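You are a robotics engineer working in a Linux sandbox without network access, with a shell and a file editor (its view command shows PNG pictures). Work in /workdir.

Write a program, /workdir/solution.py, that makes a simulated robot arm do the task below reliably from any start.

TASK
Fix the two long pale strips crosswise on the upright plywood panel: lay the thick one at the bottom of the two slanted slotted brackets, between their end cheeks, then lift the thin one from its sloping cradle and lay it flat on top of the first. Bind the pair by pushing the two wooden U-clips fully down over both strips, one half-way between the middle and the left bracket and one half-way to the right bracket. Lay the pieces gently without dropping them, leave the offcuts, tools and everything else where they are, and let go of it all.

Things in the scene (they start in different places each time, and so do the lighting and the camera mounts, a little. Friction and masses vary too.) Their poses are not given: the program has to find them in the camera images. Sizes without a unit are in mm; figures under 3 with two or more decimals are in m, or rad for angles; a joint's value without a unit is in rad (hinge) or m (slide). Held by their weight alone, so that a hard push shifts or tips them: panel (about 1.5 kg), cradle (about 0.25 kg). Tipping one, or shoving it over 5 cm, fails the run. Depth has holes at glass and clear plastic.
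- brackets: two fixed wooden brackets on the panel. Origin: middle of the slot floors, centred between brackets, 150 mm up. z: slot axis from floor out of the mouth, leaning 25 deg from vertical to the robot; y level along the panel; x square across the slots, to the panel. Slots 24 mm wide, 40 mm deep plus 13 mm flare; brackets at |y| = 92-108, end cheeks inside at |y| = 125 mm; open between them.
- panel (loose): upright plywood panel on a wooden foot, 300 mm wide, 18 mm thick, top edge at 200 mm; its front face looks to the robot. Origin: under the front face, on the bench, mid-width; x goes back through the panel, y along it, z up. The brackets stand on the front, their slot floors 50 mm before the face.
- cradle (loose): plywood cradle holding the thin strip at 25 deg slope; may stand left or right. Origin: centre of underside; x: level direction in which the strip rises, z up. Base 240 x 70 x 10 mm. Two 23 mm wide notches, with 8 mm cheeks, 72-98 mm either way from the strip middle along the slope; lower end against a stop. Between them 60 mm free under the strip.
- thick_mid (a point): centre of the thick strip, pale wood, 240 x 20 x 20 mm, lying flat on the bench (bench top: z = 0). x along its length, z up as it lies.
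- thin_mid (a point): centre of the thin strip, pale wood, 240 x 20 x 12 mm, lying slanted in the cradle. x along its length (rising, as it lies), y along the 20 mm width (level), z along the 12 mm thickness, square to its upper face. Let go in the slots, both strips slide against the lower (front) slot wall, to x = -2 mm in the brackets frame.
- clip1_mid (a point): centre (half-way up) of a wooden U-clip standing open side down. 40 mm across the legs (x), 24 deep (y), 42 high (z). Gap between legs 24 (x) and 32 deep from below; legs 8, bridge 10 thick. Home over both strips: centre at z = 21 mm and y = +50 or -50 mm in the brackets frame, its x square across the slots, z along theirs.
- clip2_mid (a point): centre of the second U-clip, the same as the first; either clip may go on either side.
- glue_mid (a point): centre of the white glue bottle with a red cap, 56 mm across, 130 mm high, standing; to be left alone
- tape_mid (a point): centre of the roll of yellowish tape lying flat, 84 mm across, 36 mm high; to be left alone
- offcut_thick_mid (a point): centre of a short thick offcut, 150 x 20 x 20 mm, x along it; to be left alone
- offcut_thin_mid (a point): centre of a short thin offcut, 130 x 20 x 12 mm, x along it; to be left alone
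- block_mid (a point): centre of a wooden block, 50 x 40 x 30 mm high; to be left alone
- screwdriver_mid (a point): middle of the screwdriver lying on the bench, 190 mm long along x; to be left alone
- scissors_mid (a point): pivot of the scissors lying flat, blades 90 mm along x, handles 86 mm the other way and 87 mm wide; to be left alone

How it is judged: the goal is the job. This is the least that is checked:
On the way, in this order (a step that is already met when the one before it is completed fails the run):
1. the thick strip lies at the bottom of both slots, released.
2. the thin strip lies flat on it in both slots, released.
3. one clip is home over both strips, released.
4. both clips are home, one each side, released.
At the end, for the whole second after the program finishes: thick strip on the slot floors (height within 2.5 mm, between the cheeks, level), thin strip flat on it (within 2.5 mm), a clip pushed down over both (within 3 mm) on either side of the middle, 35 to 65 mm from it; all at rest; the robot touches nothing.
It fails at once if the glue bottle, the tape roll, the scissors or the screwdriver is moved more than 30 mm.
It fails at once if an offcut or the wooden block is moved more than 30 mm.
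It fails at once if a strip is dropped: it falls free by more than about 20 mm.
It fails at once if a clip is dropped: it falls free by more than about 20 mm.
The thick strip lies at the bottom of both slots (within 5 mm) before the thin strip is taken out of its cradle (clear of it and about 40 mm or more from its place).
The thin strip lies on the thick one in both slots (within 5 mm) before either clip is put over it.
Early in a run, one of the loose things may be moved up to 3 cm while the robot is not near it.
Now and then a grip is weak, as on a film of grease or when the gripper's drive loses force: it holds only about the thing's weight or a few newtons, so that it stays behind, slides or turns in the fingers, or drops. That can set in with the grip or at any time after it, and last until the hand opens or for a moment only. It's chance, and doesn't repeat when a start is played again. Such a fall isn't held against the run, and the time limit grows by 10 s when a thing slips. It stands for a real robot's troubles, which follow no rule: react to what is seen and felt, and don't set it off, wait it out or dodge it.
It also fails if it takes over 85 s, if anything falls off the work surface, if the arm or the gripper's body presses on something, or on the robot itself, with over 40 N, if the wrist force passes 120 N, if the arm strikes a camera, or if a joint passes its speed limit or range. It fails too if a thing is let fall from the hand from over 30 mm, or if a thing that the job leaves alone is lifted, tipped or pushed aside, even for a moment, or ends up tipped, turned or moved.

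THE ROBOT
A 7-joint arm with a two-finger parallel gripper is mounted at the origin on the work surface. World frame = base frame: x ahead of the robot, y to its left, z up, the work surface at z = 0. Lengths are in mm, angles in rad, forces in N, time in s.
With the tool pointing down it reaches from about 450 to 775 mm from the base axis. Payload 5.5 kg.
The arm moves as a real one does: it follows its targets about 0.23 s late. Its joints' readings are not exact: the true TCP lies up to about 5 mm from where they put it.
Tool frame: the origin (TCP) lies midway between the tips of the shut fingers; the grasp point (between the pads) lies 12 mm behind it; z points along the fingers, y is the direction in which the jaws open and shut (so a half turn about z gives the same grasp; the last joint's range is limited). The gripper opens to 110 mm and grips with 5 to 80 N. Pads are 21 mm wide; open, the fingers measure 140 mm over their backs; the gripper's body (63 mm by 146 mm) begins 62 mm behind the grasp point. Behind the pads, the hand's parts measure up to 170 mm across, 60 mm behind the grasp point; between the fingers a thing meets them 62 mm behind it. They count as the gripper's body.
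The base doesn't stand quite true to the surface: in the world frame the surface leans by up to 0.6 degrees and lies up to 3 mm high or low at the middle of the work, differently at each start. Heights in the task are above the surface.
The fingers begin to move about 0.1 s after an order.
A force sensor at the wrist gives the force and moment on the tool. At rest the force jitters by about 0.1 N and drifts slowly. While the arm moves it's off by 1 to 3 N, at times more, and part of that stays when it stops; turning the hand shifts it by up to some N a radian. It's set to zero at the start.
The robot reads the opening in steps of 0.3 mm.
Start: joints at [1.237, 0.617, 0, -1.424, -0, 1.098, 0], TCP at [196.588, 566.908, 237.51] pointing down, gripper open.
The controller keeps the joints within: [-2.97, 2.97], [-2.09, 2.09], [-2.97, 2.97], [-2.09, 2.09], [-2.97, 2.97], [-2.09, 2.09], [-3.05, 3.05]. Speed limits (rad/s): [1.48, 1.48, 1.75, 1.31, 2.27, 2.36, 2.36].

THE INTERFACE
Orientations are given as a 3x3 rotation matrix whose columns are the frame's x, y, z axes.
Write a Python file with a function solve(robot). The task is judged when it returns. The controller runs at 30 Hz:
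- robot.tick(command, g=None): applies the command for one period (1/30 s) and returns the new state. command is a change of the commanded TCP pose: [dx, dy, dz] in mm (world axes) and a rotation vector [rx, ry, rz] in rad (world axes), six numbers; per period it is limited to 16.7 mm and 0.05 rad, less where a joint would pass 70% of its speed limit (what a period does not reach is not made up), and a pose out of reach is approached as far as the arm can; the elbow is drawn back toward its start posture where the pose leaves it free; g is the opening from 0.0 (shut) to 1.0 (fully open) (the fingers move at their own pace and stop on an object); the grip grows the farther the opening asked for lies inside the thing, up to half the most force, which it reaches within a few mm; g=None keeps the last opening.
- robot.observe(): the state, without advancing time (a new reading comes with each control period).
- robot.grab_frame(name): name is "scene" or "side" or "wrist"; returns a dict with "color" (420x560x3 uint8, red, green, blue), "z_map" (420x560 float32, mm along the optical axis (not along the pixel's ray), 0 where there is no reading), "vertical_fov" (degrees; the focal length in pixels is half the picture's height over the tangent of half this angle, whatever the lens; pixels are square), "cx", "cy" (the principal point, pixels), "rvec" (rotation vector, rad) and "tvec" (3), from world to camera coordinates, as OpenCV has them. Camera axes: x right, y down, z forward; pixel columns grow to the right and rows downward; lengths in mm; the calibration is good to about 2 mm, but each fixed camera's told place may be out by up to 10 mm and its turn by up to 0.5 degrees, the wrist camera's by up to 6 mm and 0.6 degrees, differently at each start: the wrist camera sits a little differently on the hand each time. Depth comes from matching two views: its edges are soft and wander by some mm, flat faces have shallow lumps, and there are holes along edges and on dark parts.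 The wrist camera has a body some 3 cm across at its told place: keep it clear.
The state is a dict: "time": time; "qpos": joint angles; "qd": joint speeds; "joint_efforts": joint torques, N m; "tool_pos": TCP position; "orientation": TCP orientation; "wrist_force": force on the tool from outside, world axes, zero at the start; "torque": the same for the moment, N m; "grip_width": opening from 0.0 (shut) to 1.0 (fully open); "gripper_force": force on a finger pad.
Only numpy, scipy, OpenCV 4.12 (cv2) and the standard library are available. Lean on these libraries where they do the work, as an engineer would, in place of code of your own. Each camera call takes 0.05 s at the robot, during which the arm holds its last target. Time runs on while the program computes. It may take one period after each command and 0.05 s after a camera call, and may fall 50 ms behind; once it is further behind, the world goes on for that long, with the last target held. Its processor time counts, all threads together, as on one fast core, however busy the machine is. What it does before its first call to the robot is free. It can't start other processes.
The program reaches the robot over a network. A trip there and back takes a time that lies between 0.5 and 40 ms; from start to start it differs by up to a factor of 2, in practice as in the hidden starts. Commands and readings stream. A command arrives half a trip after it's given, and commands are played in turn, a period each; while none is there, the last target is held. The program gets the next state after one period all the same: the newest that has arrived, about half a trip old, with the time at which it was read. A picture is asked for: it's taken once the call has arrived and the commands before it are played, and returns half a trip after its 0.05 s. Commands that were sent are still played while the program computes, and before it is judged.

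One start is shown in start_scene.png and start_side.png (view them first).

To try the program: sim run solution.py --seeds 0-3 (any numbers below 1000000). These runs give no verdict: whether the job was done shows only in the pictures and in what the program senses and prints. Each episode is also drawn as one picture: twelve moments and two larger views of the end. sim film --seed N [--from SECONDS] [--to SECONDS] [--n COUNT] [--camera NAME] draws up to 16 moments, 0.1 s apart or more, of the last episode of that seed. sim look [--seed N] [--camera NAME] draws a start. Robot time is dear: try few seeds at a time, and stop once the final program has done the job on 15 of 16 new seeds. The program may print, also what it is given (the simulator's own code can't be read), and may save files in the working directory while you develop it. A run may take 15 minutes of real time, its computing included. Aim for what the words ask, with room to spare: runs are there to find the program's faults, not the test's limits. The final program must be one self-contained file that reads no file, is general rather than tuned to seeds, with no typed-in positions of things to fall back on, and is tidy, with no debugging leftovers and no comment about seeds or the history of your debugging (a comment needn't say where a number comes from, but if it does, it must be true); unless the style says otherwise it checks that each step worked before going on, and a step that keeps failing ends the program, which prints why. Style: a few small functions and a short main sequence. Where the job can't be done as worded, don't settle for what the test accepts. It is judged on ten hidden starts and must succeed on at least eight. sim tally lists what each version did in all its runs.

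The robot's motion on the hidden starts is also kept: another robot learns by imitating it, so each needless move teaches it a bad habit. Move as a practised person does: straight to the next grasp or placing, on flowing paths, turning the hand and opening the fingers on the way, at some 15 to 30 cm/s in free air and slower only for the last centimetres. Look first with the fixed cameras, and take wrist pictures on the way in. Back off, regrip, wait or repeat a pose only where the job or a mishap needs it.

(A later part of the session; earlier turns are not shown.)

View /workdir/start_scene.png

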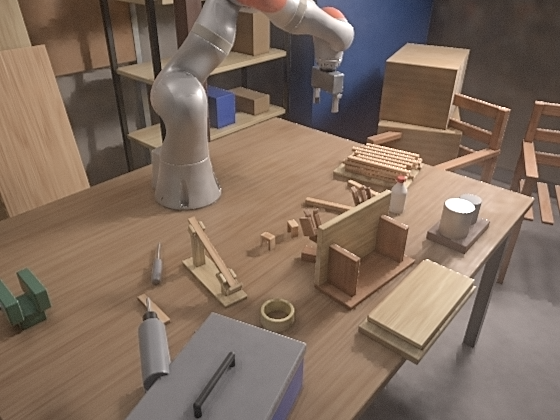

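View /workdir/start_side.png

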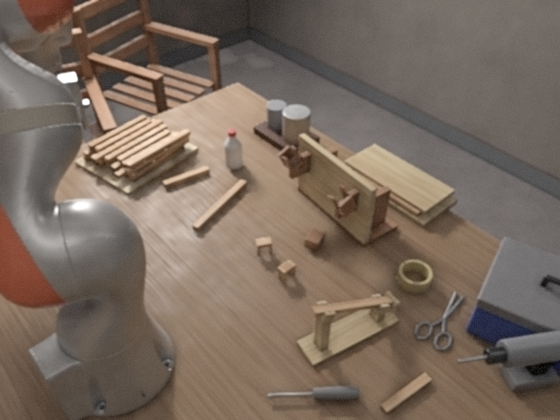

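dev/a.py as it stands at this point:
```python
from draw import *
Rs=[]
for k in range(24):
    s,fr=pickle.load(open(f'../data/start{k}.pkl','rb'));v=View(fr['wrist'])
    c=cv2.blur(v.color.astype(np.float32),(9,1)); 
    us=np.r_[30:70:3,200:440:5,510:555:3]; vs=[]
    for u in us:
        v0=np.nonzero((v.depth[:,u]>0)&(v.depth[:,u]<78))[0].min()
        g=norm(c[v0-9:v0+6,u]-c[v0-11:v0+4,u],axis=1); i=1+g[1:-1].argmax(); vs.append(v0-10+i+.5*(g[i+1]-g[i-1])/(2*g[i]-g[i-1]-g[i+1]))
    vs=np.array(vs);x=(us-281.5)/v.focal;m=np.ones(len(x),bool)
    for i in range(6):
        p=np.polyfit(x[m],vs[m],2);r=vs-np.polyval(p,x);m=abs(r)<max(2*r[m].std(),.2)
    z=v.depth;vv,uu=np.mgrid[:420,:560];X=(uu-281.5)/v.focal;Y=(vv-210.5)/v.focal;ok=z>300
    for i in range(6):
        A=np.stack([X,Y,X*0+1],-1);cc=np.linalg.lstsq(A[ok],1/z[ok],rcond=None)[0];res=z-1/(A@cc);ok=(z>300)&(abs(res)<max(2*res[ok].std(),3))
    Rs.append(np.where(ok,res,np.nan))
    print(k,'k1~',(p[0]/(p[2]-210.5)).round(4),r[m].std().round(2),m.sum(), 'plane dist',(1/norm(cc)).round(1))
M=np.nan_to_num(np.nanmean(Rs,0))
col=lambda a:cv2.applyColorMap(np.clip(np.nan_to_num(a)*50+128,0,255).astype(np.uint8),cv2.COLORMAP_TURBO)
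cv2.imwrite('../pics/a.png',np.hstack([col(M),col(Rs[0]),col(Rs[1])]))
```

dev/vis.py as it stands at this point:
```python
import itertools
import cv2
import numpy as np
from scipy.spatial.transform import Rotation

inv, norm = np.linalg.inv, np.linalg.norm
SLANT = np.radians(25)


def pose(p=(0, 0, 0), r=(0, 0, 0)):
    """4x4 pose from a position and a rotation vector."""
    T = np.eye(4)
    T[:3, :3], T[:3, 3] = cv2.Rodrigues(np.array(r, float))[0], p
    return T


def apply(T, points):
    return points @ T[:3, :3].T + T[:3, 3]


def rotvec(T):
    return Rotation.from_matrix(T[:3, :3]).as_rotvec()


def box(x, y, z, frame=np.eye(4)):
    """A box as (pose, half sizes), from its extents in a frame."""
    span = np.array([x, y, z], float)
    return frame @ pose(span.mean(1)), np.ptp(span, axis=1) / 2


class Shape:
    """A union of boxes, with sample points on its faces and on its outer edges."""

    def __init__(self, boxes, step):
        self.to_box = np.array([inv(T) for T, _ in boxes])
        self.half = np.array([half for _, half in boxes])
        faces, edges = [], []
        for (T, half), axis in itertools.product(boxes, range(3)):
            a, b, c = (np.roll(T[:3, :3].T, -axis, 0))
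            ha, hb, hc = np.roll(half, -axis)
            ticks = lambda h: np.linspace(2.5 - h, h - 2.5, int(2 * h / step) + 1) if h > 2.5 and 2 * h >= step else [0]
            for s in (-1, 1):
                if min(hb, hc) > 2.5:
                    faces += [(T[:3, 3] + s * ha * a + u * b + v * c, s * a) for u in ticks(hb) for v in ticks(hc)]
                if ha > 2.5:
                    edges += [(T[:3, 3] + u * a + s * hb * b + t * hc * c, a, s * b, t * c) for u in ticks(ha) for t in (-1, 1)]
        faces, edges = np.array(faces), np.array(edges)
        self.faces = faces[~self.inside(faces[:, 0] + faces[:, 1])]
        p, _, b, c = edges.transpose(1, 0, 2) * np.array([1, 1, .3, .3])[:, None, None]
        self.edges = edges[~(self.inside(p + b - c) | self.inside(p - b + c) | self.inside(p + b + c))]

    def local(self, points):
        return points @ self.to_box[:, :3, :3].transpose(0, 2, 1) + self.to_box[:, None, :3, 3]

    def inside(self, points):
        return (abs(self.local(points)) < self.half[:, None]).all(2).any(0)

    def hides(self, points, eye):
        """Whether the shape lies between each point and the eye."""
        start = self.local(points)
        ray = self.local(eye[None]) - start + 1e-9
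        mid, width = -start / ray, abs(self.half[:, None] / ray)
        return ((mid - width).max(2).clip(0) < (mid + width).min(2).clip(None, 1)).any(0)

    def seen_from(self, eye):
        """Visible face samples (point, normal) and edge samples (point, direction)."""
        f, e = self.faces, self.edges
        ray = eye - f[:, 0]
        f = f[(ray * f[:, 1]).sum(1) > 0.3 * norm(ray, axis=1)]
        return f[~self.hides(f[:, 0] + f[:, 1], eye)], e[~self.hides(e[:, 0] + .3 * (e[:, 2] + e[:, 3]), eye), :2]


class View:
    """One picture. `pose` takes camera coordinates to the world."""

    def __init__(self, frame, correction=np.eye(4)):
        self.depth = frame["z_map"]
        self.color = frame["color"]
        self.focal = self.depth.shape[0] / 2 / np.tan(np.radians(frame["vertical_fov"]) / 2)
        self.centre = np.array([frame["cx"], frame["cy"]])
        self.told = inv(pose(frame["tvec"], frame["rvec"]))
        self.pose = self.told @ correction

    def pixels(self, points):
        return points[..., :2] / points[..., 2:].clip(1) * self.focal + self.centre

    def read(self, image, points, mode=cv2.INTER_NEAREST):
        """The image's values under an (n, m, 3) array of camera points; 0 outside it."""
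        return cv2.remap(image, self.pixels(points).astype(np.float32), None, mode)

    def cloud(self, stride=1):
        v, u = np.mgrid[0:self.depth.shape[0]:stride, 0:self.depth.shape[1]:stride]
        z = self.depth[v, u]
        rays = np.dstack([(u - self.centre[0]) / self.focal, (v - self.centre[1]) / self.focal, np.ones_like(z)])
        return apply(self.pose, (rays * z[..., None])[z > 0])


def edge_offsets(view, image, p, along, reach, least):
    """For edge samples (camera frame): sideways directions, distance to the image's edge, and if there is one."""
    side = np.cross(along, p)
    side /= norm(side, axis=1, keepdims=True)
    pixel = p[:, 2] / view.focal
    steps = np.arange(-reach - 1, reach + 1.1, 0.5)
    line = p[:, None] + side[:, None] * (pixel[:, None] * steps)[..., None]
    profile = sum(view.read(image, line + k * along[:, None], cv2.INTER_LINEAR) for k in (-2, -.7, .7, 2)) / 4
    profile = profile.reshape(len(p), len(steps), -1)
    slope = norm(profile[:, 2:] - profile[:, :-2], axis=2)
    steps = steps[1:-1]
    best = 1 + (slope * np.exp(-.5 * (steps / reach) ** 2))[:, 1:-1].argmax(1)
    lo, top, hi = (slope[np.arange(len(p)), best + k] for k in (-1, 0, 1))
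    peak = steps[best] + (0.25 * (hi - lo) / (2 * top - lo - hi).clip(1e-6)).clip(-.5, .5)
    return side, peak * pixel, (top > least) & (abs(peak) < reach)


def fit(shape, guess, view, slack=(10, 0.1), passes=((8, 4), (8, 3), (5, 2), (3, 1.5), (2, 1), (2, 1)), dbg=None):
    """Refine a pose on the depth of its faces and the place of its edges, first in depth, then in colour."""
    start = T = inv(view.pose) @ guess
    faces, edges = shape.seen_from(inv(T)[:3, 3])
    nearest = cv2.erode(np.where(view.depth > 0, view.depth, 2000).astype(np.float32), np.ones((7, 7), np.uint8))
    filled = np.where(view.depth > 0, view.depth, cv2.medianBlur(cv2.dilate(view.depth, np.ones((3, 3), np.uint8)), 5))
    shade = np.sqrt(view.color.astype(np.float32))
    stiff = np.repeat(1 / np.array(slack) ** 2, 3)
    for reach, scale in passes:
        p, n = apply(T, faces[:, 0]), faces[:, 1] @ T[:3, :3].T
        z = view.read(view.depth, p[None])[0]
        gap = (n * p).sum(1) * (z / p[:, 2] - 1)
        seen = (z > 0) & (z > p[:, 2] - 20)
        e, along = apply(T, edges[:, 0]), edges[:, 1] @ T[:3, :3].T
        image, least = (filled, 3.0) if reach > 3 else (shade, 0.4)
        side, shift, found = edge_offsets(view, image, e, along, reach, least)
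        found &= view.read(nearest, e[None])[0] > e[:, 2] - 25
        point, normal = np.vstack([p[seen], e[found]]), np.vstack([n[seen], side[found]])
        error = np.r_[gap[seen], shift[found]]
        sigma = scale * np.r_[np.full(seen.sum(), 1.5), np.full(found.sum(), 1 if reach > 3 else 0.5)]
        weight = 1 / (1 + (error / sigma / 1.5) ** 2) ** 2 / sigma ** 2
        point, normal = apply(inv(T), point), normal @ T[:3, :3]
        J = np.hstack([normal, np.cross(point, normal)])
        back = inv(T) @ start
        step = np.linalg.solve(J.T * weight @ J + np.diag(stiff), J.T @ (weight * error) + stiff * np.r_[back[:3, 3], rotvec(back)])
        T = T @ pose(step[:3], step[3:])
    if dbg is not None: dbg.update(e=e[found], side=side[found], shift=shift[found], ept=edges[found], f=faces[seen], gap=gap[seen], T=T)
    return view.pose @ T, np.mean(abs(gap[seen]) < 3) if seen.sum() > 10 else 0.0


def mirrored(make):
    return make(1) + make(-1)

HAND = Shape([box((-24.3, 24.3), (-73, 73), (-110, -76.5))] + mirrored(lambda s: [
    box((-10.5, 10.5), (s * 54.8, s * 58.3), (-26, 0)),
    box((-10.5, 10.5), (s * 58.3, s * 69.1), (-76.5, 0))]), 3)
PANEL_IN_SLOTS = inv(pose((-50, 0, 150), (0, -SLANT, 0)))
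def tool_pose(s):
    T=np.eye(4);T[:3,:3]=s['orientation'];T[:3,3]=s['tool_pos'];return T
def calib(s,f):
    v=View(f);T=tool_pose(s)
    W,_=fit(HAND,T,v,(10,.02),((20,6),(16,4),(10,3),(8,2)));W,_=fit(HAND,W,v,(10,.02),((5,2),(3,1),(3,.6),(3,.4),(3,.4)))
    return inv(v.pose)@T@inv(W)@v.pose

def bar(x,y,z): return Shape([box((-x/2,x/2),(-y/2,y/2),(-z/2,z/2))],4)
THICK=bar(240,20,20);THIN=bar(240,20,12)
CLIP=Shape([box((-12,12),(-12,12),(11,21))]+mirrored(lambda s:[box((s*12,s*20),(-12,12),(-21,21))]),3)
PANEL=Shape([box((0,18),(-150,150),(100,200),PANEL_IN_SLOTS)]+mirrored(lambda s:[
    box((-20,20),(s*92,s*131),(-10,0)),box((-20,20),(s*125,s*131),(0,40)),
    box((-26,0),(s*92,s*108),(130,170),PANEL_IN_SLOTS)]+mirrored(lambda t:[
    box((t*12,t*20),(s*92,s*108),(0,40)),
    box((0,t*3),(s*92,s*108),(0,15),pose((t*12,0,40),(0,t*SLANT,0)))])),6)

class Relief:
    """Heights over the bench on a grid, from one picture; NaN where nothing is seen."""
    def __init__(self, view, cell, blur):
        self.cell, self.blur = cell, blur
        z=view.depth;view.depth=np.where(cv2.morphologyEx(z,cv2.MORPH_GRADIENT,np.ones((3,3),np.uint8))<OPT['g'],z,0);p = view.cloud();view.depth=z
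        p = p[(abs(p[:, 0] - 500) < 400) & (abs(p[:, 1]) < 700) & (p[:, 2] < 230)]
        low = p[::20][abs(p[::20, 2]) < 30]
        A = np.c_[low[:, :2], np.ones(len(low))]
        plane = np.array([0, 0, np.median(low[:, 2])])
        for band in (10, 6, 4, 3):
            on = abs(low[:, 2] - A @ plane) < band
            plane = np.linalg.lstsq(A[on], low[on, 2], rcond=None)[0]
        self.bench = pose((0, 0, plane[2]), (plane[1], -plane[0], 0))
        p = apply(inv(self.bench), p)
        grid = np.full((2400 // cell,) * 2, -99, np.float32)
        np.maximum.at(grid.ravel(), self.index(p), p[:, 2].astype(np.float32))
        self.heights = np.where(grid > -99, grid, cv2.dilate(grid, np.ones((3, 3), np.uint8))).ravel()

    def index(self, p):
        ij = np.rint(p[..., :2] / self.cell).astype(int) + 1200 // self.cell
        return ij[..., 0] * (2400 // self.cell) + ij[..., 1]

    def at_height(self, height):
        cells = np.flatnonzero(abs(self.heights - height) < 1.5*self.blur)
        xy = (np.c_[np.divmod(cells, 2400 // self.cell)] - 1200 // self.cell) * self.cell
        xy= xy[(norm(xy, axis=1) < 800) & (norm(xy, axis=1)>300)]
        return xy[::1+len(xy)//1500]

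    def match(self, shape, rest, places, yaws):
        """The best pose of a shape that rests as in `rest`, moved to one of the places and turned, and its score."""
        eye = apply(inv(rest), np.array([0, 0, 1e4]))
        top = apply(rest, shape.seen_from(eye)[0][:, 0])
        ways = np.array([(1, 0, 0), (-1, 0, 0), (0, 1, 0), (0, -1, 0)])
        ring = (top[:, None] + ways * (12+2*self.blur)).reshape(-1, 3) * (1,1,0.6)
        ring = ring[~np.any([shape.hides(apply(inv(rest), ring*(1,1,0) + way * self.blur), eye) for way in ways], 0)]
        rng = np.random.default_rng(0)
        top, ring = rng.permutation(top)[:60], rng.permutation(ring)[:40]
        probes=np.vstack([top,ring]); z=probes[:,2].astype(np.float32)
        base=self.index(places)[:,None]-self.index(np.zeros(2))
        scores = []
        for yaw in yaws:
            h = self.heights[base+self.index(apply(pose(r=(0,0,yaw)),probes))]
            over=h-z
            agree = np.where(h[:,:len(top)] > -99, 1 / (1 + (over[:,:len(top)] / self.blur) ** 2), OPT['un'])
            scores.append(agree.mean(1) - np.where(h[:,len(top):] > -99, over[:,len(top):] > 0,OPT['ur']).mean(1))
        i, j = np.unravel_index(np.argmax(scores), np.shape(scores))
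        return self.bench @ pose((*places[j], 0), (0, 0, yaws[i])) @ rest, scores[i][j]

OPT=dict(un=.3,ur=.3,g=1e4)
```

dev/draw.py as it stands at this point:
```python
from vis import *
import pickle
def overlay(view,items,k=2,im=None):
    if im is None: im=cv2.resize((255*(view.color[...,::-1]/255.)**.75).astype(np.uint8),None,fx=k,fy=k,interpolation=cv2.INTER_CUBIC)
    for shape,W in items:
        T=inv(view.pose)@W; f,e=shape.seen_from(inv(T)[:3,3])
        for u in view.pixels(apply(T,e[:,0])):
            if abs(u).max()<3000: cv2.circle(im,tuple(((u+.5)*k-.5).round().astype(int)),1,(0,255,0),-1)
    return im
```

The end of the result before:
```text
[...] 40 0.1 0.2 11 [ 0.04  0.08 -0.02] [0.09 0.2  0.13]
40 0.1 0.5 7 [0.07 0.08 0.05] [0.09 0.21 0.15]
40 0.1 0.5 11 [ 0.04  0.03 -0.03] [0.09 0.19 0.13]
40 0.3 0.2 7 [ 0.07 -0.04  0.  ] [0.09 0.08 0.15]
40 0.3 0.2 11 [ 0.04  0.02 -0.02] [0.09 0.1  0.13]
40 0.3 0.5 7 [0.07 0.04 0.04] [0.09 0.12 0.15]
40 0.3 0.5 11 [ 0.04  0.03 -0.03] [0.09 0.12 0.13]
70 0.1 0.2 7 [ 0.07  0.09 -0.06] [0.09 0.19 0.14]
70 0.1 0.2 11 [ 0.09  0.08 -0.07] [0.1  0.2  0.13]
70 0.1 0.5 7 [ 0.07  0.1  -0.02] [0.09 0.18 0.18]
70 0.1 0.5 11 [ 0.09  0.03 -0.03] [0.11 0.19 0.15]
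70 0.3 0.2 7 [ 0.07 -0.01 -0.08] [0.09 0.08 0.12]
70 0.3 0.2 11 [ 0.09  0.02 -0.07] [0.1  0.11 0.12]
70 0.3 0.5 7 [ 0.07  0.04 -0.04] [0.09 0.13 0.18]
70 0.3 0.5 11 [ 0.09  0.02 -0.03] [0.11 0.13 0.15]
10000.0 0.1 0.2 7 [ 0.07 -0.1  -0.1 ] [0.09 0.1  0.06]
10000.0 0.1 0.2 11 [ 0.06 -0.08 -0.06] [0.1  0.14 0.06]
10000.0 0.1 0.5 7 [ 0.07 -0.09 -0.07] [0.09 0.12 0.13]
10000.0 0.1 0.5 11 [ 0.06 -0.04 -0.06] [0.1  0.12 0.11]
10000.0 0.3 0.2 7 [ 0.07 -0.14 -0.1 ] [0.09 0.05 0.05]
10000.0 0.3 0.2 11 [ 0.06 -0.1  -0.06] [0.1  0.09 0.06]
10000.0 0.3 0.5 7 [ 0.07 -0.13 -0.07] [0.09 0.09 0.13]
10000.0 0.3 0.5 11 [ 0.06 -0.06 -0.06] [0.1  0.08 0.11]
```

```bash
cd /workdir; cat > solution.py <<'E'
"""Lay two strips in the panel's slanted brackets and bind them with two U-clips.

The side camera finds everything roughly. On the way in to each grasp and placing, a wrist
picture is fitted with box models. Poses are 4x4 matrices; lengths in mm, angles in rad.
"""
import itertools
from collections import namedtuple
from functools import cached_property

import cv2
import numpy as np
from scipy.spatial.transform import Rotation

inv, norm = np.linalg.inv, np.linalg.norm
SLANT = np.radians(25)
PERIOD = 1 / 30


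class Mishap(Exception):
    """A step did not work."""


# ---------------------------------------------------------------- geometry

def pose(p=(0, 0, 0), r=(0, 0, 0)):
    """A pose from a position and a rotation vector."""
    T = np.eye(4)
    T[:3, :3], T[:3, 3] = cv2.Rodrigues(np.array(r, float))[0], p
    return T


def apply(T, points):
    return points @ T[:3, :3].T + T[:3, 3]


def rotvec(T):
    return Rotation.from_matrix(T[:3, :3]).as_rotvec()


def change(A, B):
    """Shift and turn, in world axes, from pose A to pose B."""
    return np.r_[B[:3, 3] - A[:3, 3], rotvec(B @ inv(A))]


def between(A, B, share):
    step = change(A, B) * share
    T = pose(r=step[3:]) @ A
    T[:3, 3] = A[:3, 3] + step[:3]
    return T


def raised(T, height, axis=(0, 0, 1)):
    return pose(height * np.array(axis) / norm(axis)) @ T


def box(x, y, z, frame=np.eye(4)):
    """A box as (pose, half sizes), from its extents in a frame."""
    span = np.array([x, y, z], float)
    return frame @ pose(span.mean(1)), np.ptp(span, axis=1) / 2


def mirrored(boxes):
    return boxes(1) + boxes(-1)


class Shape:
    """A union of boxes, sampled on its faces and outer edges."""

    def __init__(self, boxes, spacing):
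        self.boxes, self.spacing = boxes, spacing
        self.to_box = np.array([inv(T) for T, _ in boxes])
        self.half = np.array([half for _, half in boxes])

    @cached_property
    def samples(self):
        def ticks(half):
            return np.linspace(2.5 - half, half - 2.5, int(2 * half / self.spacing) + 1) if half > 2.5 else []

        faces, edges = [], []
        for (T, half), axis, s in itertools.product(self.boxes, range(3), (-1, 1)):
            (a, b, c), (ha, hb, hc), mid = np.roll(T[:3, :3].T, axis, 0), np.roll(half, axis), T[:3, 3]
            faces += [(mid + s * ha * a + u * b + v * c, s * a) for u in ticks(hb) for v in ticks(hc)]
            edges += [(mid + u * a + s * hb * b + t * hc * c, a, 0.3 * s * b, 0.3 * t * c)
                      for u in ticks(ha) for t in (-1, 1)]
        faces, edges = np.array(faces), np.array(edges)
        p, _, b, c = edges.transpose(1, 0, 2)
        return faces, edges[~(self.holds(p + b - c) | self.holds(p - b + c))]

    def local(self, points):
        return points @ self.to_box[:, :3, :3].transpose(0, 2, 1) + self.to_box[:, None, :3, 3]

    def holds(self, points):
        return (abs(self.local(points)) < self.half[:, None]).all(2).any(0)

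    def hides(self, points, eye):
        """Whether the shape lies between each point and the eye."""
        start = self.local(points)
        ray = self.local(eye[None]) - start + 1e-9
        mid, width = -start / ray, abs(self.half[:, None] / ray)
        return ((mid - width).max(2).clip(0) < (mid + width).min(2).clip(None, 1)).any(0)

    def seen_from(self, eye):
        """The visible face samples (point, normal) and edge samples (point, direction)."""
        f, e = self.samples
        ray = eye - f[:, 0]
        f = f[(ray * f[:, 1]).sum(1) > 0.3 * norm(ray, axis=1)]
        return f[~self.hides(f[:, 0] + f[:, 1], eye)], e[~self.hides(e[:, 0] + e[:, 2] + e[:, 3], eye), :2]


def hand_shape(opening):
    """Palm, pads and fingers in the tool frame, sized from wrist pictures."""
    h = opening / 2
    return Shape([box((-24.3, 24.3), (-73, 73), (-110, -76.5))] + mirrored(lambda s: [
        box((-10.5, 10.5), (s * (h - 0.2), s * (h + 3.3)), (-26, 0)),
        box((-10.5, 10.5), (s * (h + 3.3), s * (h + 14.1)), (-76.5, 0))]), 3)


# The panel is modelled in the brackets frame.
SLOTS_ON_PANEL = pose((-50, 0, 150), (0, -SLANT, 0))
PANEL = Shape([box((0, 18), (-150, 150), (100, 200), inv(SLOTS_ON_PANEL))] + mirrored(lambda s: [
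    box((-26, 0), (s * 92, s * 108), (130, 170), inv(SLOTS_ON_PANEL)),
    box((-20, 20), (s * 92, s * 131), (-10, 0)),
    box((-20, 20), (s * 125, s * 131), (0, 40))] + mirrored(lambda t: [
        box((t * 12, t * 20), (s * 92, s * 108), (0, 40)),
        box((0, t * 3), (s * 92, s * 108), (0, 15), pose((t * 12, 0, 40), (0, t * SLANT, 0)))])), 6)

# Each piece has its origin at its centre, x along the strips when it is home, and y across the jaws.
# tips: how far below the centre the fingertips go; home: its place in the brackets frame;
# entry: how far above home it first meets anything; rest: how it lies at the start.
Piece = namedtuple("Piece", "name shape width tips home entry rest")
THICK = Piece("thick strip", Shape([box((-120, 120), (-10, 10), (-10, 10))], 4),
              20, 6, (-0.5, 0, 10), 53, pose((0, 0, 10)))
THIN = Piece("thin strip", Shape([box((-120, 120), (-10, 10), (-6, 6))], 4),
             20, 4, (-0.5, 0, 26), 33, pose((0, 0, 95.5), (0, -SLANT, 0)))
CLIP = Piece("clip", Shape([box((-12, 12), (-12, 12), (11, 21))]
                           + mirrored(lambda s: [box((-12, 12), (s * 12, s * 20), (-21, 21))]), 3),
             40, 8, (-2, 50, 21), 32, pose((0, 0, 21)))
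HALF_TURN = pose(r=(0, 0, np.pi))


# ---------------------------------------------------------------- vision

class View:
    """One picture; `pose` takes camera coordinates to the world."""

    def __init__(self, frame):
        self.depth, self.color = frame["z_map"], frame["color"]
        self.focal = self.depth.shape[0] / 2 / np.tan(np.radians(frame["vertical_fov"]) / 2)
        self.centre = np.array([frame["cx"], frame["cy"]])
        self.pose = inv(pose(frame["tvec"], frame["rvec"]))
        self.tool = self.hand = None

    def read(self, image, points, mode=cv2.INTER_NEAREST):
        """The image's values under an (n, m, 3) array of camera points; 0 outside it."""
        pixels = points[..., :2] / points[..., 2:].clip(1) * self.focal + self.centre
        return cv2.remap(image, pixels.astype(np.float32), None, mode)

    def cloud(self):
        """World points, without those smeared across depth edges."""
        jump = cv2.morphologyEx(self.depth, cv2.MORPH_GRADIENT, np.ones((3, 3), np.uint8))
        v, u = np.nonzero(jump < 0.03 * self.depth)
        rays = np.c_[(np.c_[u, v] - self.centre) / self.focal, np.ones(len(u))]
        return apply(self.pose, rays * self.depth[v, u, None])

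    def visible(self, shape, T):
        """The samples of a shape at pose T that neither it nor the hand hides."""
        samples = shape.seen_from(apply(inv(T), self.pose[:3, 3]))
        if self.hand is None:
            return samples
        eye = apply(inv(self.tool), self.pose[:3, 3])
        return [s[~self.hand.hides(apply(inv(self.tool) @ T, s[:, 0]), eye)] for s in samples]

    @cached_property
    def layers(self):
        """Depth with small holes filled, the nearest depth around each pixel, and shade."""
        filled = np.where(self.depth > 0, self.depth, cv2.dilate(self.depth, np.ones((3, 3), np.uint8)))
        nearest = cv2.erode(np.where(self.depth > 0, self.depth, np.float32(2000)), np.ones((7, 7), np.uint8))
        return filled, nearest, np.sqrt(self.color, dtype=np.float32)


class Relief:
    """Heights over the bench on a grid, from one picture."""
    UNSEEN = -99

    def __init__(self, view, cell=3, blur=4):
        self.cell, self.blur, self.size = cell, blur, 2400 // cell
        p = view.cloud()
        p = p[(abs(p[:, 0] - 500) < 400) & (abs(p[:, 1]) < 700) & (p[:, 2] < 220)]
        low = p[::20][abs(p[::20, 2]) < 30]
        A, plane = np.c_[low[:, :2], np.ones(len(low))], np.array([0, 0, np.median(low[:, 2])])
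        for band in (10, 6, 4, 3):
            on = abs(low[:, 2] - A @ plane) < band
            plane = np.linalg.lstsq(A[on], low[on, 2], rcond=None)[0]
        self.bench = pose((0, 0, plane[2]), (plane[1], -plane[0], 0))
        p = apply(inv(self.bench), p)
        grid = np.full((self.size, self.size), self.UNSEEN, np.float32)
        np.maximum.at(grid.ravel(), self.index(p), p[:, 2].astype(np.float32))
        self.heights = np.where(grid > self.UNSEEN, grid, cv2.dilate(grid, np.ones((3, 3), np.uint8))).ravel()

    def index(self, p):
        ij = np.rint(p[..., :2] / self.cell).astype(int) + self.size // 2
        return ij[..., 0] * self.size + ij[..., 1]

    def at_height(self, height):
        """Places within the arm's reach where something is about this high."""
        cells = np.flatnonzero(abs(self.heights - height) < 1.5 * self.blur)
        xy = (np.c_[np.divmod(cells, self.size)] - self.size // 2) * self.cell
        xy = xy[abs(norm(xy, axis=1) - 550) < 250]
        return xy[::1 + len(xy) // 1500]

    def match(self, shape, rest, places, yaws):
        """Pose and score of the best match of a shape lying as in `rest`: its top at height, and free around it."""
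        if not len(places):
            return rest, -1
        eye, ways = apply(inv(rest), np.array([0, 0, 1e4])), np.array([(1, 0, 0), (-1, 0, 0), (0, 1, 0), (0, -1, 0)])
        shuffle = np.random.default_rng(0).permutation
        top = shuffle(apply(rest, shape.seen_from(eye)[0][:, 0]))[:60]
        ring = (top[:, None] + ways * (12 + 2 * self.blur)).reshape(-1, 3) * (1, 1, 0.6)
        covered = [shape.hides(apply(inv(rest), ring * (1, 1, 0) + way * self.blur), eye) for way in ways]
        probes = np.vstack([top, shuffle(ring[~np.any(covered, 0)])[:40]])
        cells, scores = self.index(places)[:, None] - self.index(np.zeros(2)), []
        for yaw in yaws:
            height = self.heights[cells + self.index(apply(pose(r=(0, 0, yaw)), probes))]
            seen, over = height > self.UNSEEN, height - probes[:, 2].astype(np.float32)
            agrees = np.where(seen, 1 / (1 + (over / self.blur) ** 2), 0.1)[:, :len(top)]
            blocked = np.where(seen, over > 0, 0.3)[:, len(top):]
            scores.append(agrees.mean(1) - blocked.mean(1))
        i, j = np.unravel_index(np.argmax(scores), np.shape(scores))
        return self.bench @ pose((*places[j], 0), (0, 0, yaws[i])) @ rest, scores[i][j]

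    def match_near(self, shape, guess, height, turn):
        """The best match within some cm and `turn` degrees of a guess whose origin is `height` over the bench."""
        rest = guess.copy()
        rest[:3, 3] = 0, 0, height
        places = guess[:2, 3] + np.mgrid[-54:55:3, -54:55:3].reshape(2, -1).T
        return self.match(shape, rest, places, np.radians(np.linspace(-turn, turn, 13)))


def edge_offsets(view, image, points, along, reach, least):
    """For edge samples in the camera frame: the sideways direction, how far off the image's edge lies, if any."""
    side = np.cross(along, points)
    side /= norm(side, axis=1, keepdims=True)
    pixel, steps = points[:, 2] / view.focal, np.arange(-reach - 1, reach + 1.1, 0.5)
    line = points[:, None] + side[:, None] * np.outer(pixel, steps)[..., None]
    profile = sum(view.read(image, line + k * along[:, None], cv2.INTER_LINEAR) for k in (-1.5, 0, 1.5)) / 3
    profile = np.atleast_3d(profile)
    slope, steps = norm(profile[:, 2:] - profile[:, :-2], axis=2), steps[1:-1]
    best = 1 + (slope * np.exp(-0.5 * (steps / reach) ** 2))[:, 1:-1].argmax(1)
    before, top, after = (slope[np.arange(len(points)), best + k] for k in (-1, 0, 1))
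    peak = steps[best] + (0.25 * (after - before) / (2 * top - before - after).clip(1e-6)).clip(-0.5, 0.5)
    return side, peak * pixel, (top > least) & (abs(peak) < reach)


# Fitting passes: (pixels searched for an edge, expected error in mm). Wide ones use depth edges, narrow ones colour.
PASSES = ((10, 5), (8, 3), (5, 2), (3, 1.5), (2, 1), (2, 0.7))
FREE = (10, 10, 10, 0.05, 0.05, 0.1)


def fit(shape, guess, view, slack=FREE, passes=PASSES):
    """Refine a pose on face depths and edges, each axis within about its slack. Also the share of faces that agree."""
    faces, edges = view.visible(shape, guess)
    if min(len(faces), len(edges)) < 10:
        return guess, 0.0
    filled, nearest, shade = view.layers
    start = T = inv(view.pose) @ guess
    stiffness = 1 / np.square(slack)
    for reach, scale in passes:
        p, n = apply(T, faces[:, 0]), faces[:, 1] @ T[:3, :3].T
        z = view.read(view.depth, p[None])[0]
        gap, seen = (n * p).sum(1) * (z / p[:, 2] - 1), (z > 0) & (z > p[:, 2] - 25)
        e, along = apply(T, edges[:, 0]), edges[:, 1] @ T[:3, :3].T
        image, least, sharpness = (filled, 3, 1) if reach > 3 else (shade, 0.4, 0.5)
        side, shift, found = edge_offsets(view, image, e, along, reach, least)
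        found &= view.read(nearest, e[None])[0] > e[:, 2] - 25
        point, normal = np.vstack([faces[seen, 0], edges[found, 0]]), np.vstack([n[seen], side[found]]) @ T[:3, :3]
        error = np.r_[gap[seen], shift[found]]
        sigma = scale * np.r_[np.full(seen.sum(), 1.5), np.full(found.sum(), sharpness)]
        weight = (sigma * (1 + (error / sigma / 1.5) ** 2)) ** -2
        J, back = np.hstack([normal, np.cross(point, normal)]), change(np.eye(4), inv(T) @ start)
        step = np.linalg.solve(J.T * weight @ J + np.diag(stiffness), J.T @ (weight * error) + stiffness * back)
        T = T @ pose(step[:3], step[3:])
    return view.pose @ T, np.mean(abs(gap[seen]) < 2.5) if seen.sum() >= 10 else 0.0


def survey(robot):
    """Rough poses of the brackets, the two strips and the two clips, from the side camera."""
    relief = Relief(View(robot.grab_frame("side")), cell=5, blur=7)
    found = [relief.match(PANEL, pose((-9, 0, 0)) @ SLOTS_ON_PANEL, relief.at_height(195), np.radians(range(-60, 61, 3))),
             relief.match(THICK.shape, THICK.rest, relief.at_height(20), np.radians(range(0, 180, 5))),
             relief.match(THIN.shape, THIN.rest, relief.at_height(100), np.radians(range(0, 360, 6)))]
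    places = relief.at_height(42)
    for _ in range(2):
        found.append(relief.match(CLIP.shape, CLIP.rest, places, np.radians(range(0, 180, 20))))
        places = places[norm(places - found[-1][0][:2, 3], axis=1) > 45]
    print('survey',[(T[:2,3].round().tolist(),round(float(s),2)) for T,s in found])  #DBG
    if min(score for _, score in found) < 0.1:
        raise Mishap("the side camera does not show all the parts")
    return [T for T, _ in found]


# ---------------------------------------------------------------- the arm

JOINT_AXES = np.array([(0, 0, 1), (0, 1, 0), (0, 0, 1), (0, -1, 0), (0, 0, 1), (0, 1, 0), (0, 0, 1)])
JOINT_RISES = (0, 360, 0, 420, 0, 400, 0)
JOINT_SPEEDS = 0.55 * np.array([1.48, 1.48, 1.75, 1.31, 2.27, 2.36, 2.36])
Stroke = namedtuple("Stroke", "goal start duration")


def jacobian(joints, tcp):
    T, columns = np.eye(4), []
    for axis, rise, angle in zip(JOINT_AXES, JOINT_RISES, joints):
        T = T @ pose((0, 0, rise), axis * angle)
        columns.append(np.r_[np.cross(T[:3, :3] @ axis, tcp - T[:3, 3]), T[:3, :3] @ axis])
    return np.transpose(columns)


class Arm:
    """Moves the tool in smooth, overlapping strokes, watches the grip, and takes wrist pictures."""

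    def __init__(self, robot):
        self.robot, self.state = robot, robot.observe()
        self.origin = self.sent = self.goal = self.tool
        self.strokes, self.clock = [], 0.0
        self.opening, self.held = 110, None
        view, hand = View(robot.grab_frame("wrist")), hand_shape(self.width)
        seen = fit(hand, self.tool, view, passes=((20, 6), (16, 4), (10, 3), (8, 2)))[0]
        seen, agreement = fit(hand, seen, view, passes=((5, 2), (3, 1), (3, 0.6), (3, 0.4), (3, 0.4)))
        if agreement < 0.7:
            raise Mishap("the wrist camera cannot be calibrated on the fingers")
        self.told_mount, self.mount = inv(self.tool) @ view.pose, inv(seen) @ view.pose

    @property
    def tool(self):
        T = np.eye(4)
        T[:3, :3], T[:3, 3] = self.state["orientation"], self.state["tool_pos"]
        return T

    @property
    def width(self):
        return 110 * self.state["grip_width"]

    def look(self):
        view = View(self.robot.grab_frame("wrist"))
        view.tool, view.hand = view.pose @ inv(self.told_mount), hand_shape(self.width + 2)
        view.pose = view.tool @ self.mount
        return view

    def target(self, time):
        T = self.origin
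        for stroke in self.strokes:
            T = between(T, stroke.goal, (1 - np.cos(np.pi * min(1, (time - stroke.start) / stroke.duration))) / 2)
        return T

    def tick(self):
        """One control period along the strokes, slowed where a joint would go too fast."""
        J = jacobian(self.state["qpos"], self.state["tool_pos"])
        rates = np.linalg.pinv(J) @ change(self.sent, self.target(self.clock + PERIOD)) / PERIOD
        self.clock += PERIOD / max(1, max(abs(rates) / JOINT_SPEEDS))
        target = self.target(self.clock)
        self.state = self.robot.tick(change(self.sent, target), self.opening / 110)
        self.sent = target
        while self.strokes and self.clock >= self.strokes[0].start + self.strokes[0].duration:
            self.origin = self.strokes.pop(0).goal
        if self.held and self.width < self.held.width - 4:
            self.held = None
            raise Mishap("it slipped out of the fingers")

    def move(self, goal, speed=200, lead=0.0, stop=lambda: False):
        """Go to a pose at a mean speed. Returns `lead` s early, for the next stroke to blend in, or True on `stop`."""
        step = change(self.goal, goal)
        duration = max(norm(step[:3]) / speed, norm(step[3:]) / 0.85, np.sqrt(norm(step[:3]) / 220), 0.15)
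        self.strokes.append(Stroke(goal, self.clock, duration))
        self.goal, end = goal, self.clock + duration - min(lead, 0.7 * duration)
        while self.clock < end:
            self.tick()
            if stop():
                return True
        return False

    def wait(self, seconds, stop=lambda: False):
        for _ in range(round(seconds / PERIOD)):
            self.tick()
            if stop():
                return True
        return False

    def halt(self):
        """Take the target back to where the tool is."""
        self.origin, self.goal, self.strokes = self.sent, self.sent, []
        self.move(self.tool)

    def easiest(self, goals):
        """Of poses that serve equally well, the one that turns the last joint least and keeps it central."""
        def cost(goal):
            swing = np.arctan2(goal[1, 3], goal[0, 3]) - np.arctan2(self.tool[1, 3], self.tool[0, 3])
            turn = swing - change(self.tool, goal)[5]
            return abs(turn) + abs(self.state["qpos"][6] + turn)
        return min(goals, key=cost)

    def grip(self, piece):
        self.opening = piece.width - 8
        if not self.wait(1.0, lambda: self.state["gripper_force"] > 20 and self.width < piece.width + 1.5):
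            raise Mishap(f"no firm grip (opening {self.width:.0f} mm, {self.state['gripper_force']:.0f} N)")
        self.held = piece

    def release(self, piece):
        self.held, self.opening = None, piece.width + 16
        self.wait(1.0, lambda: self.width > piece.width + 6)


# ---------------------------------------------------------------- the job

def grasp_on(arm, piece, T):
    grasp = T @ pose((0, 0, -piece.tips), (np.pi, 0, 0))
    return arm.easiest([grasp, grasp @ HALF_TURN])


def pick(arm, piece, guess):
    """Find the piece exactly on the way in, grip it and lift it. Returns its pose in the hand."""
    arm.opening = piece.width + 16
    arm.move(raised(grasp_on(arm, piece, guess), 165, guess[:3, 2] + (0, 0, 1)), lead=0.2)
    view = arm.look()
    rough, score = Relief(view).match_near(piece.shape, guess, piece.rest[2, 3], 90 if piece is CLIP else 18)
    T, agreement = fit(piece.shape, rough, view)
    dbg('pick',arm,view,[(piece.shape,T)],score,agreement,change(guess,T),change(rough,T))  #DBG
    if score < 0.4 or agreement < 0.6:
        raise Mishap("it is not where it was last seen")
    grasp, up = grasp_on(arm, piece, T), T[:3, 2]
    arm.move(raised(grasp, 45, up), lead=0.3)
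    arm.move(grasp, speed=80)
    arm.wait(0.15)
    arm.grip(piece)
    dbg('gripped',arm,None,None,change(grasp,arm.tool))  #DBG
    arm.move(raised(grasp, 35, up), speed=100, lead=0.25)
    arm.move(raised(arm.goal, 190 - arm.goal[2, 3]) if piece.width < 40 else raised(arm.goal, 40), lead=0.5)
    return inv(grasp) @ T


def home_pose(slots, home):
    return slots @ pose(home, (0, 0, np.pi / 2))


def find_slots(view, guess):
    rough, score = Relief(view).match_near(PANEL, guess, 150, 12)
    slots, agreement = fit(PANEL, fit(PANEL, rough, view, passes=PASSES[:2])[0], view)
    dbg('slots',None,view,[(PANEL,slots)],score,agreement,change(guess,slots),change(rough,slots))  #DBG
    if agreement < 0.6:
        raise Mishap("the panel is not where it was last seen")
    return slots


def find_in_hand(view, piece, in_hand):
    T, agreement = fit(piece.shape, view.tool @ in_hand, view, (10 if piece.width > 20 else 0.01, 0.01, 10, 1e-4, 0.3, 1e-4))
    dbg('inhand',None,view,[(piece.shape,T)],agreement,change(in_hand,inv(view.tool)@T))  #DBG
    return inv(view.tool) @ T


def place(arm, piece, in_hand, slots):
    def seat_at(T):
        return arm.easiest([T @ inv(in_hand), T @ HALF_TURN @ inv(in_hand)])

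    arm.move(raised(seat_at(home_pose(slots, piece.home)), 130, slots[:3, 2]), lead=0.15)
    view = arm.look()
    slots, in_hand = find_slots(view, slots), find_in_hand(view, piece, in_hand)
    if piece.width > 20:  #DBG
        T,a=fit(THIN.shape,home_pose(slots,(-2,0,26)),view,(.01,5,5,1e-3,.01,.01));dbg('thin',None,view,[(THIN.shape,T)],a,(inv(slots)@T)[:3,3])  #DBG
    seat, up = seat_at(home_pose(slots, piece.home)), slots[:3, 2]
    arm.move(raised(seat, piece.entry + 12, up), speed=150, lead=0.15)
    baseline = arm.state["wrist_force"]
    def pressed():
        return (arm.state["wrist_force"] - baseline) @ up > 5
    dbg('insert',arm,None,None); LOG.append(('seat',arm.state['time'],seat,up))  #DBG
    touched = (arm.move(raised(seat, 3, up), speed=40, lead=0.2, stop=pressed)
               or arm.move(raised(seat, -3, up), speed=8, stop=pressed) or arm.wait(0.3, pressed))
    arm.halt()
    dbg('seated',arm,None,None,touched,change(seat,arm.tool)[:3]@slots[:3,:3])  #DBG
    arm.release(piece)
    arm.move(raised(seat, 100, up), lead=0.2)
    view = arm.look()
    slots = fit(PANEL, slots, view)[0]
    T, a = fit(piece.shape, home_pose(slots, piece.home), view)
    dbg('check',arm,view,[(piece.shape,T)],a,change(home_pose(np.eye(4),piece.home),inv(slots)@T))  #DBG
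    return slots


def solve(robot):
    slots, thick, thin, *clips = survey(robot)
    arm = Arm(robot)
    left, right = sorted(clips, key=lambda T: -T[1, 3])
    for piece, guess, side in (THICK, thick, 1), (THIN, thin, 1), (CLIP, left, 1), (CLIP, right, -1):
        in_hand = pick(arm, piece, guess)
        slots = place(arm, piece._replace(home=np.array(piece.home) * (1, side, 1)), in_hand, slots)
    arm.wait(0.4)


for _shape in PANEL, THICK.shape, THIN.shape, CLIP.shape:
    _shape.samples
E
cat > dev/mk.py <<'E'
# builds dev/run.py = solution + recorder
import sys
src=open('/workdir/solution.py').read()
extra=open(sys.argv[1]).read() if len(sys.argv)>1 else ''
open('/workdir/dev/run.py','w').write(src+'''
import pickle
LOG=[];PICS=[];NOW=[0]
def dbg(tag,arm,view,items,*a):
    f=lambda x:(np.r_[x[:3].round(1),np.degrees(x[3:]).round(1)].tolist() if np.ndim(x) else round(float(x),2))
    print(f"{NOW[0]:5.1f} {tag}",*[f(x) for x in a])
    if view is not None: PICS.append((tag,view,items))
class Rec:
    def __init__(s,r): s.r=r
    def observe(s): x=s.r.observe();LOG.append(('obs',x));return x
    def tick(s,c,g=None): x=s.r.tick(c,g);NOW[0]=x['time'];LOG.append(('tick',x,np.array(c),g));return x
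    def grab_frame(s,n): x=s.r.grab_frame(n);LOG.append(('frame',x,n));return x
'''+extra+'''
_solve=solve
def solve(robot):
    try: _solve(Rec(robot))
    finally:
        k=int(abs([l for l in LOG if l[0]=='frame' and l[2]=='side'][0][1]['tvec'][0])*1000); print('ID',k)
        pickle.dump((LOG,[(t,v.color,v.pose,v.focal,v.centre,[apply(T,v.visible(s,T)[1][:,0]) for s,T in it]) for t,v,it in PICS]),open(f'/workdir/data/tmp{k}.pkl','wb'))
''')
E
cat > dev/go.sh <<'E'
cd /workdir; python3 dev/mk.py $2; sim run dev/run.py --seeds $1 > /tmp/o.txt 2>&1; awk '/^seed [0-9]+:/{s=$2+0} /ID/{print "mv data/tmp"$2".pkl data/run"s".pkl"}' /tmp/o.txt | sh; cat /tmp/o.txt
E
cat > dev/pics.py <<'E'
import sys,pickle,numpy as np,cv2
L,P=pickle.load(open(f'/workdir/data/run{sys.argv[1]}.pkl','rb'));ims=[];last=None
for t,c,T,f,ce,its in P:
    if last is None or not np.array_equal(T,last): ims.append((255*(c[:370,:,::-1]/255.)**.75).astype(np.uint8).copy());n=0
    last=T;n+=1;cv2.putText(ims[-1],t,(5,20*n),0,.6,(0,255,255),1)
    for p in its:
        p=(p-T[:3,3])@T[:3,:3];u=np.rint(p[:,:2]/p[:,2:]*f+ce).astype(int);u=u[(u>=0).all(1)&(u<(560,370)).all(1)];ims[-1][u[:,1],u[:,0]]=(0,255,0)
a=int(sys.argv[2]) if len(sys.argv)>2 else 0
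ims=ims[a:a+16];ims+=[ims[0]*0]*(-len(ims)%4)
cv2.imwrite('/workdir/pics/a.png',np.vstack([np.hstack(ims[i:i+4]) for i in range(0,len(ims),4)]))
E
sh dev/go.sh 0; python3 dev/pics.py 0
```

View /workdir/pics/a.png

```text
seed 0: stopped at 23.77 s: the program stopped with an error, or used up its computing time (23.77 s, 0.05 s of it while the program computed)
  peaks (forces smoothed over 0.04 s; joint_speed as a share of its limit): {'wrist_N': 71.22, 'joint_speed': 0.66}
  printed:
    Traceback (most recent call last):
      File "/workdir/dev/run.py", line 513, in solve
        try: _solve(Rec(robot))
             ~~~~~~^^^^^^^^^^^^
      File "/workdir/dev/run.py", line 491, in solve
        in_hand = pick(arm, piece, guess)
      File "/workdir/dev/run.py", line 427, in pick
        raise Mishap("it is not where it was last seen")
    program.Mishap: it is not where it was last seen
    survey [([623.0, 35.0], 0.24), ([455.0, 275.0], 0.75), ([456.0, -286.0], 0.49), ([470.0, -50.0], 0.6), ([575.0, -270.0], 0.48)]
      2.0 pick 0.91 0.98 [7.1, -1.7, -2.6, -2.2, -1.2, -3.1] [-1.9, 1.3, -0.1, -2.2, -1.1, -0.1]
      3.5 gripped [0.0, 0.0, 0.9, -0.0, 0.0, 0.0]
      5.2 slots 0.25 0.95 [26.0, 7.7, -0.8, -0.4, -0.5, -2.8] [5.2, -0.9, -1.1, -0.6, -0.4, -0.8]
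      5.2 inhand 1.0 [0.0, 0.0, 1.2, 0.0, 0.0, -0.0]
      5.7 insert
      7.9 seated 1.0 [1.3, 0.3, -0.8]
      8.5 check 0.98 [-1.0, -0.0, 0.8, 0.1, -0.4, 0.1]
     10.2 pick 0.65 0.92 [7.3, -2.0, 1.6, -1.4, -0.3, -3.7] [-5.0, 0.6, 0.8, -1.2, -0.4, -0.7]
     11.7 gripped [0.3, 0.0, 0.8, 0.0, 0.0, 0.0]
     13.8 slots 0.24 0.94 [0.8, 1.2, -0.3, 0.1, -0.3, -0.1] [1.1, 1.6, -1.4, -0.1, -0.2, -0.1]
     13.8 inhand 0.96 [0.0, 0.0, 1.4, 0.0, 0.1, -0.0]
     14.3 insert
     15.6 seated 1.0 [2.0, 0.2, 5.7]
     16.2 check 0.89 [-3.9, 0.9, 10.1, -4.9, 0.4, -1.1]
     17.1 pick 0.86 0.96 [9.8, -3.2, -1.3, -0.2, -0.5, -3.7] [-2.2, 2.8, -0.1, -0.2, -0.3, 11.3]
     18.5 gripped [-0.0, -0.0, 0.8, 0.0, 0.0, -0.0]
     20.1 slots 0.15 0.83 [6.4, 46.9, 0.5, -0.1, -0.0, 0.0] [0.8, -3.8, -1.3, -0.2, 0.1, 0.0]
     20.1 inhand 1.0 [-0.5, 0.0, 1.4, 0.0, 1.4, -0.0]
     20.1 thin 0.54 [-3.8, 0.2, 31.4]
     20.7 insert
     21.2 seated 1.0 [0.7, -1.3, 43.8]
     21.7 check 0.07 [1.9, 1.6, 3.2, 1.3, -0.3, -0.5]
     23.7 pick 0.14 0.18 [51.8, -24.5, -6.1, 0.4, -2.2, -4.5] [-2.3, 2.5, -6.8, 0.4, -2.4, -4.5]
    ID 366869
seed 0 drawn, picture: /workdir/pics/film_30_0.png
1 run
```

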